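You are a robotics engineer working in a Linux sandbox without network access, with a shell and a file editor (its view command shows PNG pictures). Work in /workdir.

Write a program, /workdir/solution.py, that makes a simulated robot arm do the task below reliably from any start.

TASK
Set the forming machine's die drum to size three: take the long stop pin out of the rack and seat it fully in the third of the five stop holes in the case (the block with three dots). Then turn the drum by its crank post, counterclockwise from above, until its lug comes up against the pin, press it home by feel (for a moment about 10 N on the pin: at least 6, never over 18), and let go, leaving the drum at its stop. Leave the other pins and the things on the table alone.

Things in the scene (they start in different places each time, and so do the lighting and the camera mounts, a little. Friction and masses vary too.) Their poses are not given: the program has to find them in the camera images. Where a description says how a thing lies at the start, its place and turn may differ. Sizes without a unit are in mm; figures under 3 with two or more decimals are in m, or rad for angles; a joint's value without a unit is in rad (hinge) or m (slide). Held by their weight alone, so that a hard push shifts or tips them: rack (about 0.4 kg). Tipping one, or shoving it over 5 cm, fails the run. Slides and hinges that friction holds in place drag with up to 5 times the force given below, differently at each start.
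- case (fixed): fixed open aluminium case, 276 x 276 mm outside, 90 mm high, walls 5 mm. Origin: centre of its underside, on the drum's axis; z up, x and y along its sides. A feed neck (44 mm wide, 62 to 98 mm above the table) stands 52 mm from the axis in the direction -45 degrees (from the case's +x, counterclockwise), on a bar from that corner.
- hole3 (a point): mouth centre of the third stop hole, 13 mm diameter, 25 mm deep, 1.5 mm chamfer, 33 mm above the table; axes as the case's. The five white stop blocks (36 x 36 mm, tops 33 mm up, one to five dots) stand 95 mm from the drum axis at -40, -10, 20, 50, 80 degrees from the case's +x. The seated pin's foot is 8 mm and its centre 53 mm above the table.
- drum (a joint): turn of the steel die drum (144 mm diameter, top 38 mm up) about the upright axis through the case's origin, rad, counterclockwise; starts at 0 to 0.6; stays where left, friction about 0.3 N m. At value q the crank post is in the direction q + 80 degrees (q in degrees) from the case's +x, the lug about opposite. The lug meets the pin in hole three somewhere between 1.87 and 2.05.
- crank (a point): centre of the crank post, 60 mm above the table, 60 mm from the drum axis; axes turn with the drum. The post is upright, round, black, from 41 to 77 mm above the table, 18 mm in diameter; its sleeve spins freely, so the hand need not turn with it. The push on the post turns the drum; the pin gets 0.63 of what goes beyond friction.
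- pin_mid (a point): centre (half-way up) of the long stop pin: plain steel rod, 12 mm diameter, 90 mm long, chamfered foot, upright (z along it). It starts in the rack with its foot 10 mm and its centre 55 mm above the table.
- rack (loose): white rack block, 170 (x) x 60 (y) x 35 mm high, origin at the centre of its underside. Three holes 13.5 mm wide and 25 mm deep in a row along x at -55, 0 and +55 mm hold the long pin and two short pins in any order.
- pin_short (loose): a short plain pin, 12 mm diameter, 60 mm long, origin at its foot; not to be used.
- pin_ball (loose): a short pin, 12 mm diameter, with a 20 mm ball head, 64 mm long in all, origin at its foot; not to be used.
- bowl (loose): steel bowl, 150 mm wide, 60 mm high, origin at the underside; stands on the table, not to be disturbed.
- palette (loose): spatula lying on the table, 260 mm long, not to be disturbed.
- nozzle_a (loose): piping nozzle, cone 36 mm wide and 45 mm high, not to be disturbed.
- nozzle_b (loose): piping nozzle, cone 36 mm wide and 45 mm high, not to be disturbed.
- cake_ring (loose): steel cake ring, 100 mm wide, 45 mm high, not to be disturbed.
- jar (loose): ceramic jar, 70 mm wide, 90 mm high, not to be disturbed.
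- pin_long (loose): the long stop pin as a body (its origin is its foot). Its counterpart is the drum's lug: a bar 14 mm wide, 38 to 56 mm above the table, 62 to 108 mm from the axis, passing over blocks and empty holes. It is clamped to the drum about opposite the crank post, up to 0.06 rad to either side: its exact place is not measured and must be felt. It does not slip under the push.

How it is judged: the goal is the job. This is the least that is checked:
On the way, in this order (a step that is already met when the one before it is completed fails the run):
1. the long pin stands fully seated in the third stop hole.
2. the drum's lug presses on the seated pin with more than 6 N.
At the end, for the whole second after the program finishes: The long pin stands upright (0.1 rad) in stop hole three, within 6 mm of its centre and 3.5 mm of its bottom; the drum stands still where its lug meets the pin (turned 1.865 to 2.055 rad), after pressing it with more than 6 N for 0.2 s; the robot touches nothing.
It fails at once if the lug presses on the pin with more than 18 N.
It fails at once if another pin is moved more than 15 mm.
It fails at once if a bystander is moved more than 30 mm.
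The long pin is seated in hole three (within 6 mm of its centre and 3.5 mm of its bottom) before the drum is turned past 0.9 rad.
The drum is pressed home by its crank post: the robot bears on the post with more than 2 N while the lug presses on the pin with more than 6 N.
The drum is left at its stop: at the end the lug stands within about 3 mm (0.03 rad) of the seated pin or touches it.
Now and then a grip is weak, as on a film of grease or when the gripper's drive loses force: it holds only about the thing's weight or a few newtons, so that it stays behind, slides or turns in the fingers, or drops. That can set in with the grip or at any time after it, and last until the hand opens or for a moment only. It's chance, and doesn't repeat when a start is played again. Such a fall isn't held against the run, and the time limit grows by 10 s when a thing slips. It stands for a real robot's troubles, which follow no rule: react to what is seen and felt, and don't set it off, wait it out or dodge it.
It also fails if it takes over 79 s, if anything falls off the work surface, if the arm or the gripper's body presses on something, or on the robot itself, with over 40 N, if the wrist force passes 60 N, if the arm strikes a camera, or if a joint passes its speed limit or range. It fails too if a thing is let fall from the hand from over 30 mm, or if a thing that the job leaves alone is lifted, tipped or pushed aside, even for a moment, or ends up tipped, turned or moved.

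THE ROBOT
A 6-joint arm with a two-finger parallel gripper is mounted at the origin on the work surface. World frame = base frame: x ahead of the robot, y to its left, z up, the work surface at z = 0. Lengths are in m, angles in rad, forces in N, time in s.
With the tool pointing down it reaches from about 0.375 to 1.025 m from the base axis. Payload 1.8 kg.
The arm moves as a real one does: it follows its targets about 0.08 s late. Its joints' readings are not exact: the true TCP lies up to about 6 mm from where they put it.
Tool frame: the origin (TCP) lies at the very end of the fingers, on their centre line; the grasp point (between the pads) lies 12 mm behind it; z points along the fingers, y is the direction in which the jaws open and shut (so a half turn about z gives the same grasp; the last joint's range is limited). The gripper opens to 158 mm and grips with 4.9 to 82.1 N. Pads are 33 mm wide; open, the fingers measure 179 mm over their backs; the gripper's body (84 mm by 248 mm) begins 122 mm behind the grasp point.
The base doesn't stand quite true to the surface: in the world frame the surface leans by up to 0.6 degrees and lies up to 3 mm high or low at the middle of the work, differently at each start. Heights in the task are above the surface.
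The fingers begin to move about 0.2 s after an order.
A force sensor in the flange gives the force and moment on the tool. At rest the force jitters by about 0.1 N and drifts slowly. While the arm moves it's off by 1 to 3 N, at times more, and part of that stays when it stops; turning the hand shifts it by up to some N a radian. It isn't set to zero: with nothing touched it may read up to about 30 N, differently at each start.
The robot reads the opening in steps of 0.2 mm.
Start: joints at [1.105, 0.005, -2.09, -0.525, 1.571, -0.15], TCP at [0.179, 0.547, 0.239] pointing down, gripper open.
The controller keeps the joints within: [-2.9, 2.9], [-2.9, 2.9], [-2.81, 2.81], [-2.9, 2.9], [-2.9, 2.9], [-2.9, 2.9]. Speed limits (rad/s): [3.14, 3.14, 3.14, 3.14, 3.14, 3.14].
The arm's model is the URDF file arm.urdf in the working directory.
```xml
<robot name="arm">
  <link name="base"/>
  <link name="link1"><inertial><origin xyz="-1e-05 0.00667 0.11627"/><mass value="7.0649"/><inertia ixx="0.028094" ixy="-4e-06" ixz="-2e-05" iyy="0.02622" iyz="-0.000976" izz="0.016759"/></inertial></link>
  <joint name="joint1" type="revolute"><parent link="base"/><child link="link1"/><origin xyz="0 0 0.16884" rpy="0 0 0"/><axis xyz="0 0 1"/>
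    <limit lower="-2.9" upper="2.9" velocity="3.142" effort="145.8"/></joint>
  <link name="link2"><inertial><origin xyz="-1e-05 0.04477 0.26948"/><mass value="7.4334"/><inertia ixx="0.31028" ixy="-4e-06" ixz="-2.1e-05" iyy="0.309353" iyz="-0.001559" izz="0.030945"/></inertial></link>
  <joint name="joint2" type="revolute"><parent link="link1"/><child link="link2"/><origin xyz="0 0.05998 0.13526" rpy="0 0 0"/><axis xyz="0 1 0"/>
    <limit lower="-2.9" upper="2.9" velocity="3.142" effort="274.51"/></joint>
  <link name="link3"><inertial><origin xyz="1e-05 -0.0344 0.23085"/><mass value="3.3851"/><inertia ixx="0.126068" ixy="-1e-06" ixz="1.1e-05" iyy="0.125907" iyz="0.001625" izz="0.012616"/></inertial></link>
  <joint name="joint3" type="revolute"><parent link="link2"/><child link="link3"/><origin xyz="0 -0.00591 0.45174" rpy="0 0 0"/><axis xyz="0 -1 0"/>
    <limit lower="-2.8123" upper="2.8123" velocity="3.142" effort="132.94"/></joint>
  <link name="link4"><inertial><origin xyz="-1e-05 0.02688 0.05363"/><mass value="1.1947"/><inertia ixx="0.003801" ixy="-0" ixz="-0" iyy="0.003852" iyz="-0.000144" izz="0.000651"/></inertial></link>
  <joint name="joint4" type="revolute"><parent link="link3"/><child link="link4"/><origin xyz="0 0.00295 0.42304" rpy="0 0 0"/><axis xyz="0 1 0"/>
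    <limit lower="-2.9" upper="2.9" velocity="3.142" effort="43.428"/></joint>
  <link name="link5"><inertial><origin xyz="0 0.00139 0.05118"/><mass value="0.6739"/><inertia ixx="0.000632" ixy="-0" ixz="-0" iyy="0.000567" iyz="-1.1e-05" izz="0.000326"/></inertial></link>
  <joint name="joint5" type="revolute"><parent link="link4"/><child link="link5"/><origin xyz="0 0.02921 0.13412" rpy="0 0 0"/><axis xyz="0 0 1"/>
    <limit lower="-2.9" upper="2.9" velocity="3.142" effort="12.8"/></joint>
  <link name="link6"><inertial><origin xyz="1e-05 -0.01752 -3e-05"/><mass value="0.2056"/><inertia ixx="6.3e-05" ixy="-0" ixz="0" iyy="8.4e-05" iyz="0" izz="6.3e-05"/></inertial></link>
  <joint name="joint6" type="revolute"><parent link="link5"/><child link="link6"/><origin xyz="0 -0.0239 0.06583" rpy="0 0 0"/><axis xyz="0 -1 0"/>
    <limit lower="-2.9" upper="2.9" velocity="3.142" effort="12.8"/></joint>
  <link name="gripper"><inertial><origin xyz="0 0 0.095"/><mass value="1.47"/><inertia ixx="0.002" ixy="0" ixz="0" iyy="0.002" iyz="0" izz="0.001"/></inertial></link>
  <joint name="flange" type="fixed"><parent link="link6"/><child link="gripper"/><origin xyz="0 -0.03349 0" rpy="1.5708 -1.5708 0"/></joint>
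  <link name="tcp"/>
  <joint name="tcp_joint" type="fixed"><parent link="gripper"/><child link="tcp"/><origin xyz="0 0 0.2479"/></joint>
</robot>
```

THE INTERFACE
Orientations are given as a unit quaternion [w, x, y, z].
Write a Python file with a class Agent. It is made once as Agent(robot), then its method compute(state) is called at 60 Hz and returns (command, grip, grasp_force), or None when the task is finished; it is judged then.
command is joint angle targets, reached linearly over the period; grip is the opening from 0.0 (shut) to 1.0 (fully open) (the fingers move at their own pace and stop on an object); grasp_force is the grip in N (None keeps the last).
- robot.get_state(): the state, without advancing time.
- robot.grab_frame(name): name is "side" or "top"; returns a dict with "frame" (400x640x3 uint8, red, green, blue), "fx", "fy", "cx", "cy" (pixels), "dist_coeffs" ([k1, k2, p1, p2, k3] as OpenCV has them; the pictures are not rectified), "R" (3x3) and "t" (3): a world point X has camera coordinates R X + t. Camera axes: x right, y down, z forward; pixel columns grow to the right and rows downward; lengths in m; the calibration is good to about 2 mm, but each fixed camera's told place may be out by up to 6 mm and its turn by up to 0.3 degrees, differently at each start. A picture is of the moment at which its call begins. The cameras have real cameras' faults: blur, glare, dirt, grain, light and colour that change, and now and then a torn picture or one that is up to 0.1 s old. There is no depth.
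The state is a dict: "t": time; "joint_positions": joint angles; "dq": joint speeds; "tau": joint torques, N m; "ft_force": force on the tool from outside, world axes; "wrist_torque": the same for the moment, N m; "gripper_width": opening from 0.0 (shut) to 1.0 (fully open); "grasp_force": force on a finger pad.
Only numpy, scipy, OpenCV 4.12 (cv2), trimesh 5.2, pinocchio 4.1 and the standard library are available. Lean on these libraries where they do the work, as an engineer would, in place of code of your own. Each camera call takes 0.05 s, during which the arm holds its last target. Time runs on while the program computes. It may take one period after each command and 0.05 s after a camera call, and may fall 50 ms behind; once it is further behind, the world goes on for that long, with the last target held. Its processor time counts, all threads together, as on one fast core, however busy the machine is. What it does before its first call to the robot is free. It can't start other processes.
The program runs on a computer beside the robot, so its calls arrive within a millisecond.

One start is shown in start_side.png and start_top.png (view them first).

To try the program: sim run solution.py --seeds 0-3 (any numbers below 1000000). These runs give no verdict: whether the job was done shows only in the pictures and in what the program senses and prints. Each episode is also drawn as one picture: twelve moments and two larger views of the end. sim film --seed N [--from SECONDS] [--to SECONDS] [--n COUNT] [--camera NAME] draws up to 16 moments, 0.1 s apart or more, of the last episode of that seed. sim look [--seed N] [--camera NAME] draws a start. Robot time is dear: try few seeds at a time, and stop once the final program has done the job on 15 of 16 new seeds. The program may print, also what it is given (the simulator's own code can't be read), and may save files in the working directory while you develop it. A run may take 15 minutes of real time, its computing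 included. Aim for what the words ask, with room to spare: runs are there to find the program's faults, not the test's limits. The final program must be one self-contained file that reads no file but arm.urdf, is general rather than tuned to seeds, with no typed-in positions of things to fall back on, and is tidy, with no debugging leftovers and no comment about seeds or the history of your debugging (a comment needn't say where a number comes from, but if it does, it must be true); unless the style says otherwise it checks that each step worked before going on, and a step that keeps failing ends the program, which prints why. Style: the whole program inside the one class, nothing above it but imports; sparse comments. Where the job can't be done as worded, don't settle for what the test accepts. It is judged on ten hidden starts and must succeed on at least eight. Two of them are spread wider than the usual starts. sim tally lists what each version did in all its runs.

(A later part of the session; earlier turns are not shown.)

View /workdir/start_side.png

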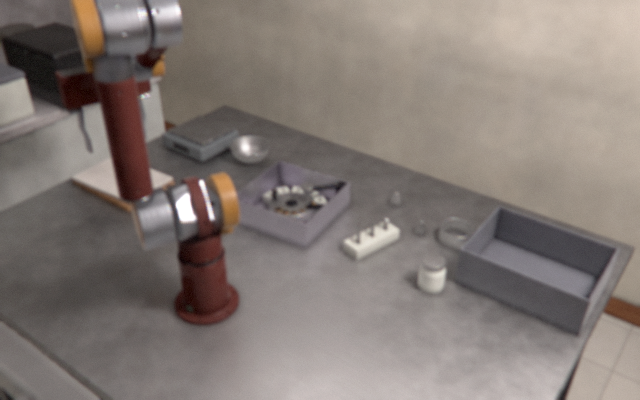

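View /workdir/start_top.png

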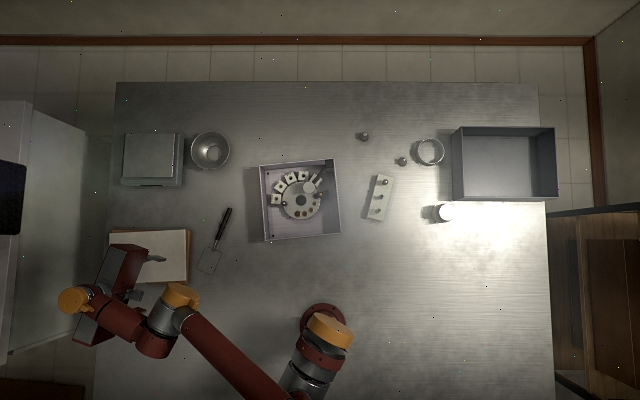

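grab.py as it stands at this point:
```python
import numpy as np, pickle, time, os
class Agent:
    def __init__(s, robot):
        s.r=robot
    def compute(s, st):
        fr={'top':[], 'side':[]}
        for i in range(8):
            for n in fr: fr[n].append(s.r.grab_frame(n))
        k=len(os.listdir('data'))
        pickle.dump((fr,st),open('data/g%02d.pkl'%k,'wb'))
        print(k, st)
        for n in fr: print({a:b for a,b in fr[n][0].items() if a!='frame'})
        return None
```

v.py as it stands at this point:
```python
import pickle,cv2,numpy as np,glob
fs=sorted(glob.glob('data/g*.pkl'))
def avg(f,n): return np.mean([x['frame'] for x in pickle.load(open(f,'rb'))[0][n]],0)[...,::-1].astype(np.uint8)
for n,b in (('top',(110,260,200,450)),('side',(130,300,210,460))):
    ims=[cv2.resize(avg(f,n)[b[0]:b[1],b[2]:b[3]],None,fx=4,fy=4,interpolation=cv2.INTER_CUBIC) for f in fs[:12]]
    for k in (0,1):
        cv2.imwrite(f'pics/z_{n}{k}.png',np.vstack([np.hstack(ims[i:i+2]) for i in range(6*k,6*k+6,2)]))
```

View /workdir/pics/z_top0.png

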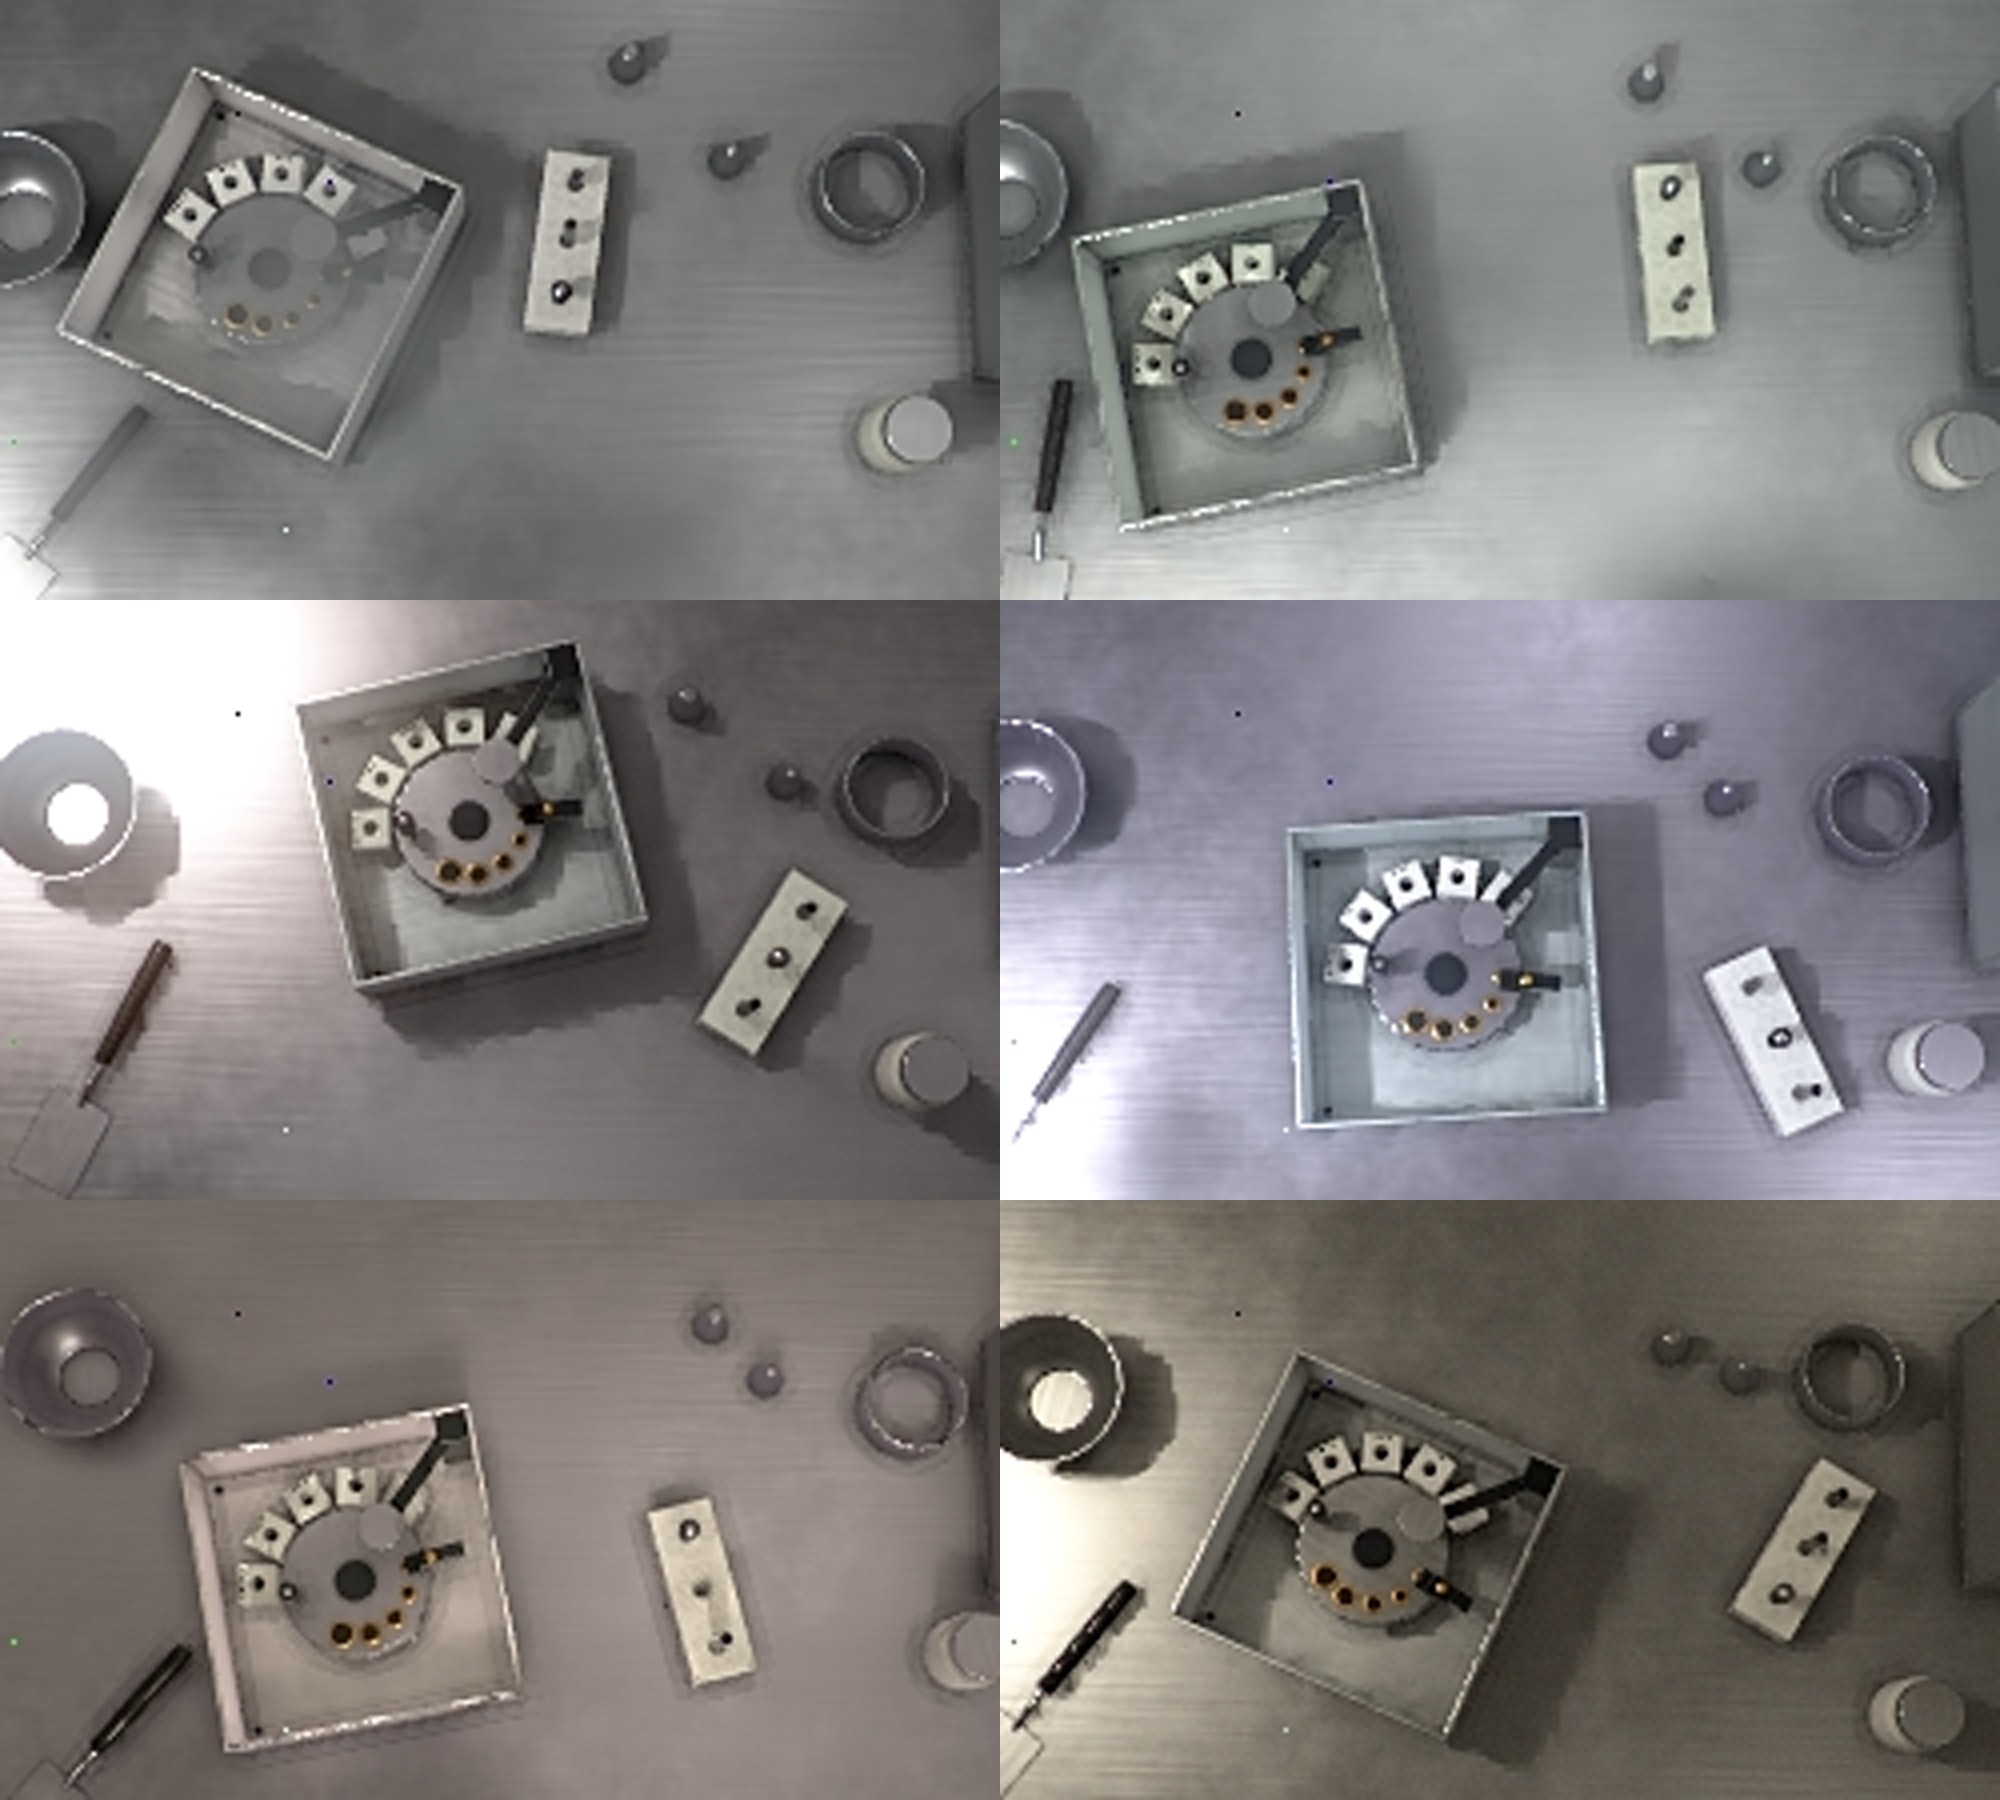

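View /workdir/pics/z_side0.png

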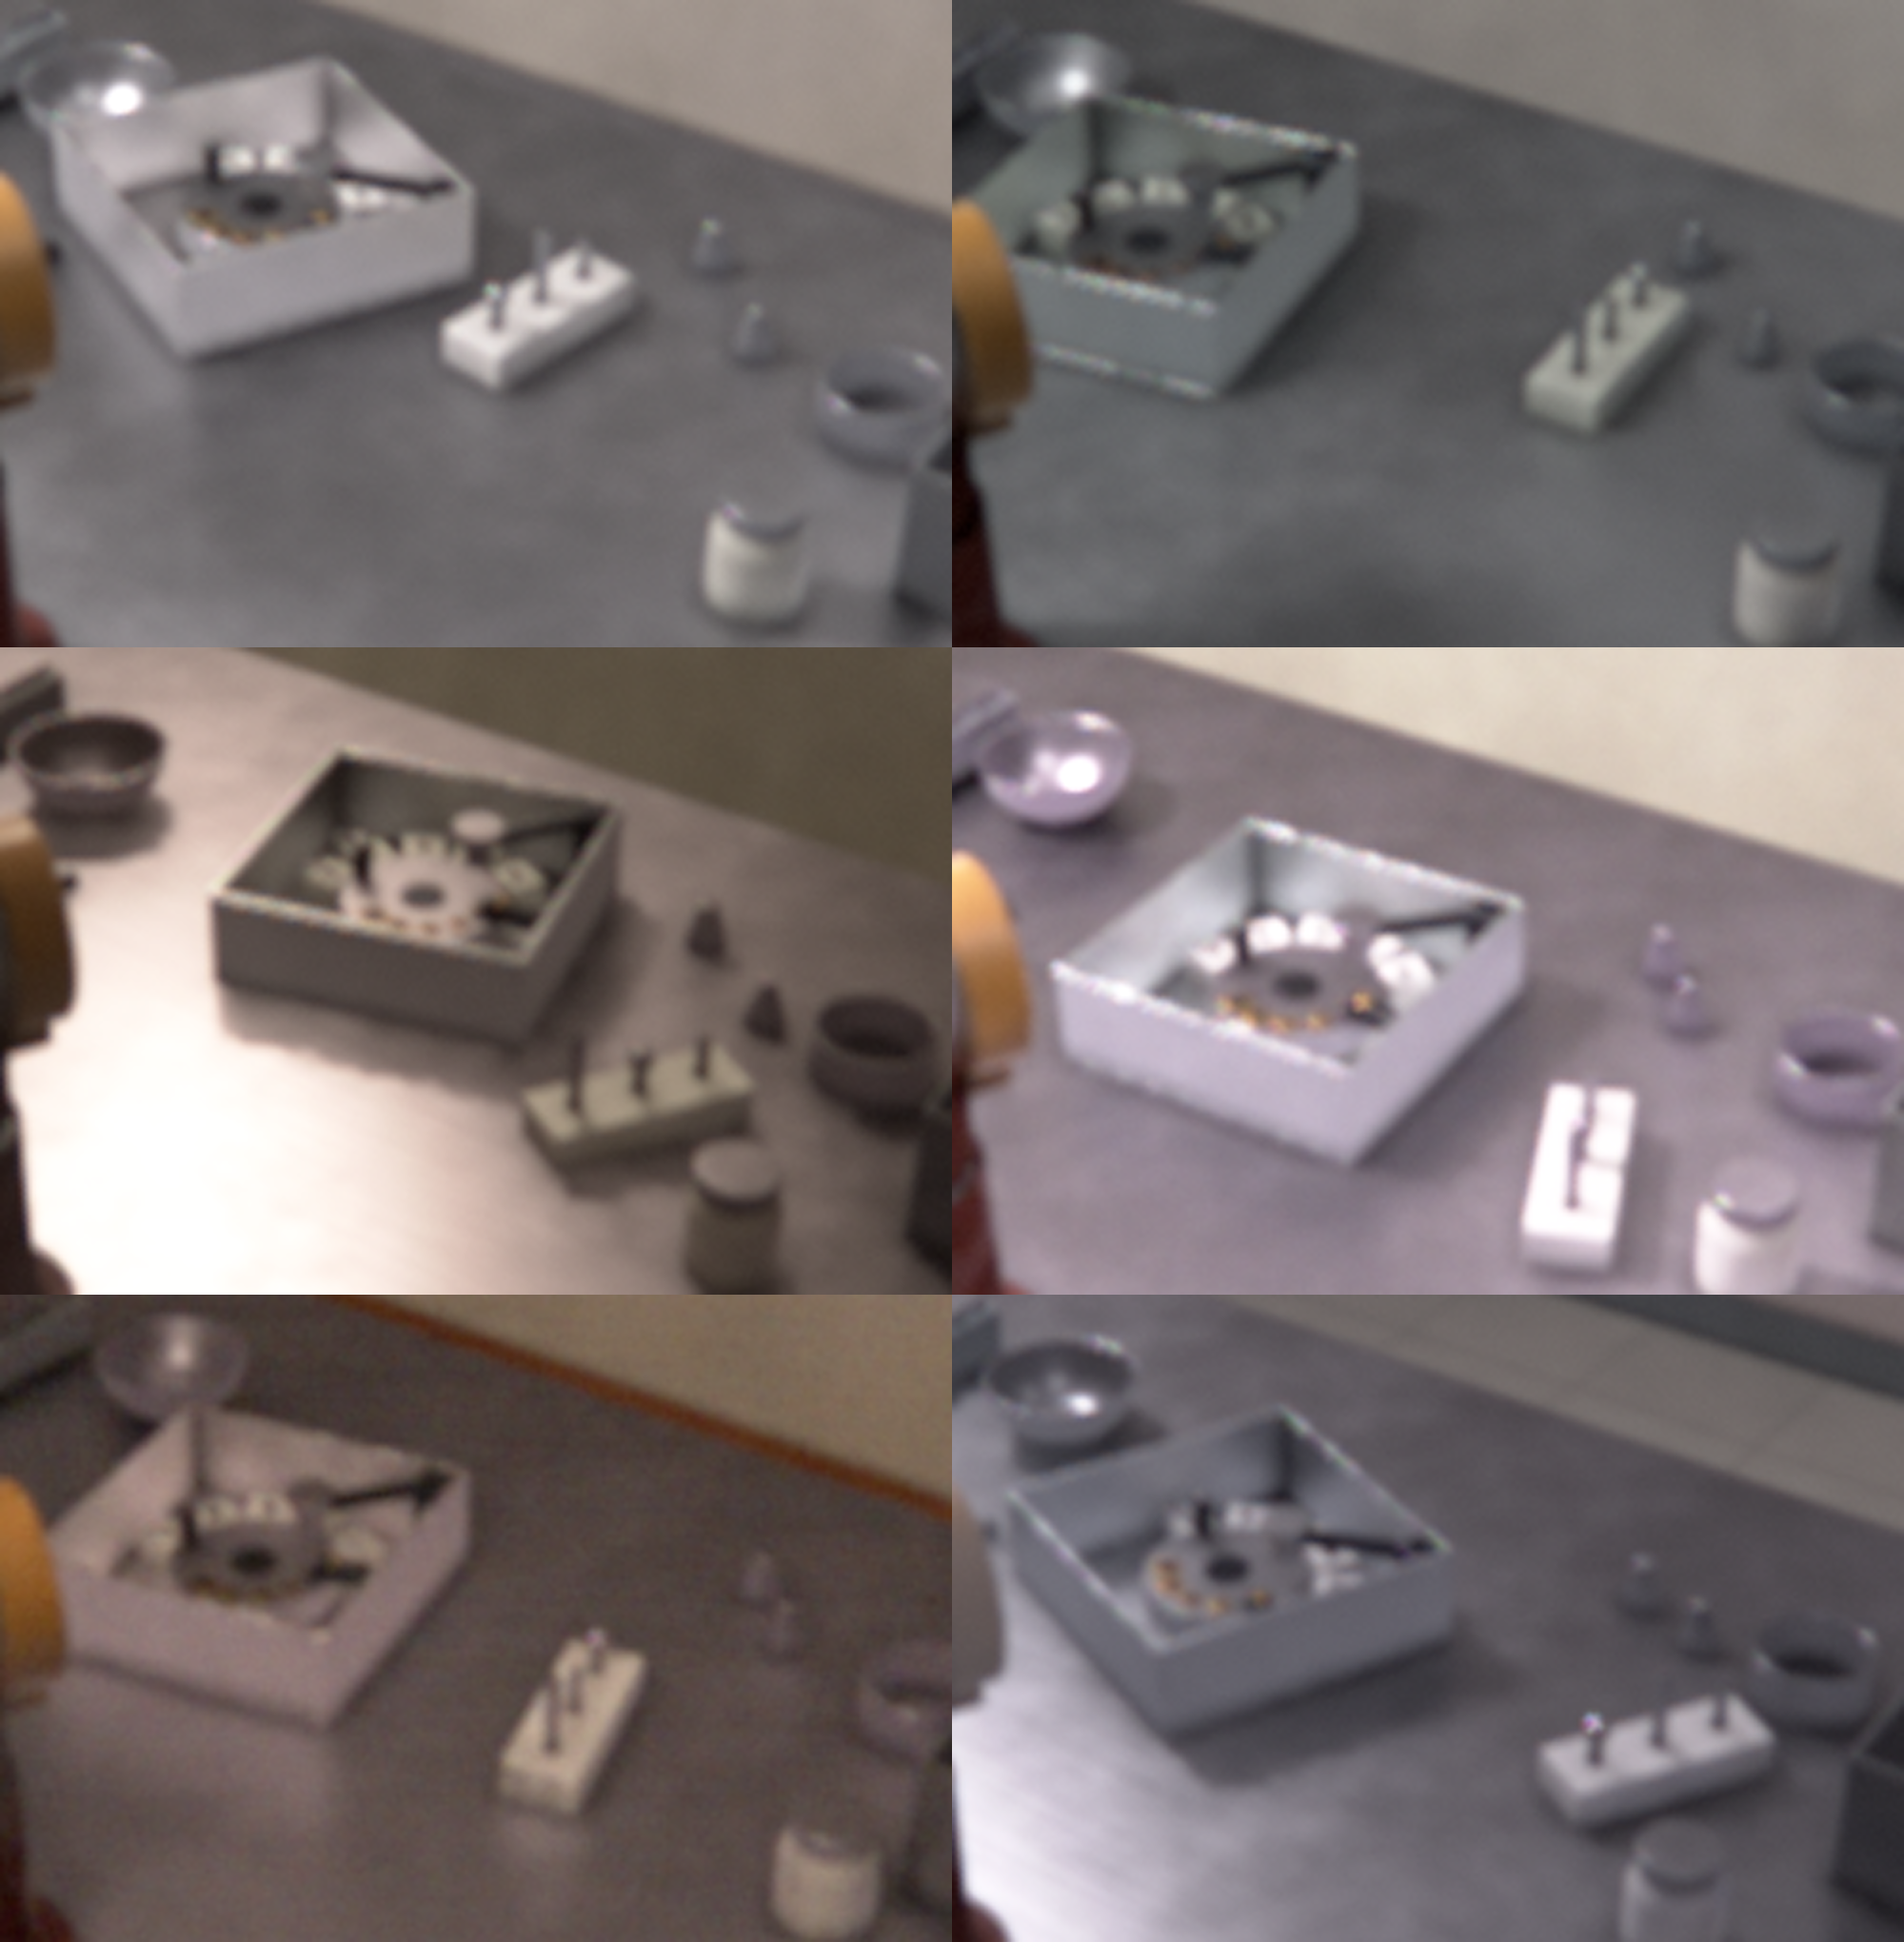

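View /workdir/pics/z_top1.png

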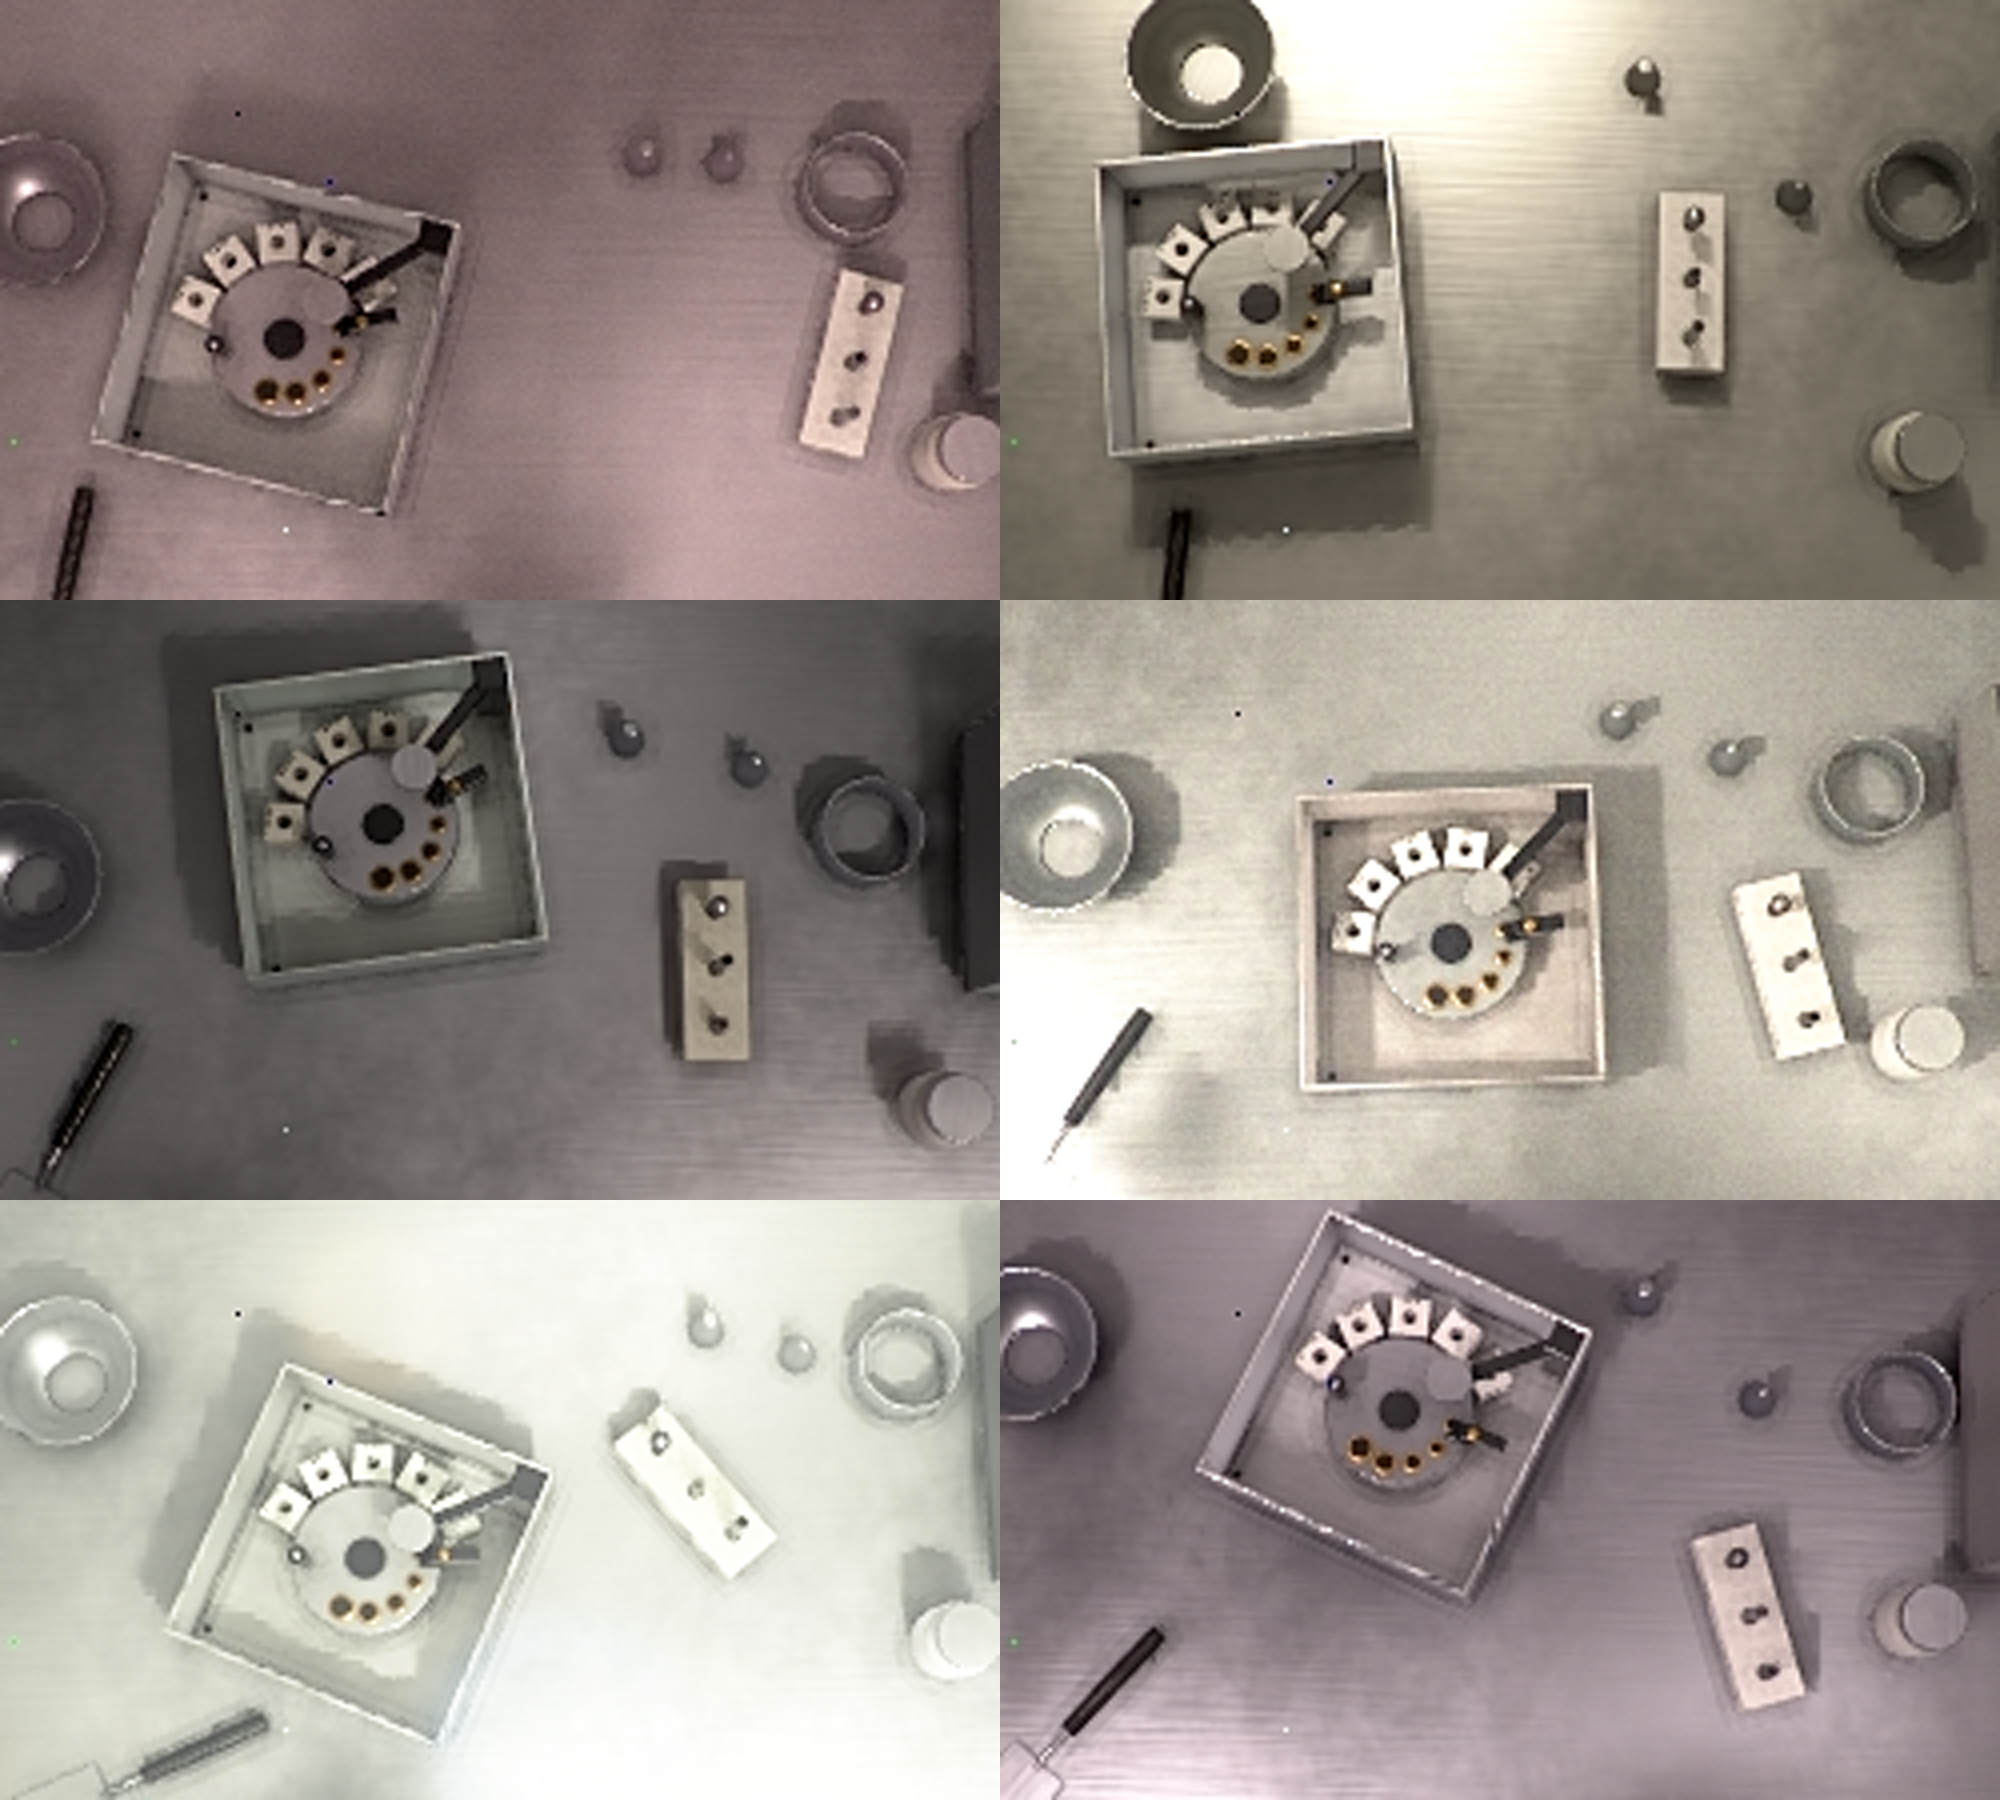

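```bash
cd /workdir; sed -i 's/range(8)/range(6)/' grab.py; sim run grab.py --seeds 12-35 | grep -c seed; cat > v.py <<'E'
import pickle,cv2,numpy as np,glob
fs=sorted(glob.glob('data/g*.pkl'))
def avg(f,n): return np.mean([x['frame'] for x in pickle.load(open(f,'rb'))[0][n]],0)[...,::-1].astype(np.uint8)
n,b='top',(100,270,200,450)
ims=[cv2.resize(avg(f,n)[b[0]:b[1],b[2]:b[3]],None,fx=2,fy=2,interpolation=cv2.INTER_CUBIC) for f in fs[12:]]
cv2.imwrite(f'pics/z.png',np.vstack([np.hstack(ims[i:i+4]) for i in range(0,24,4)]))
E
python v.py
```

View /workdir/pics/z.png

```text
24
```

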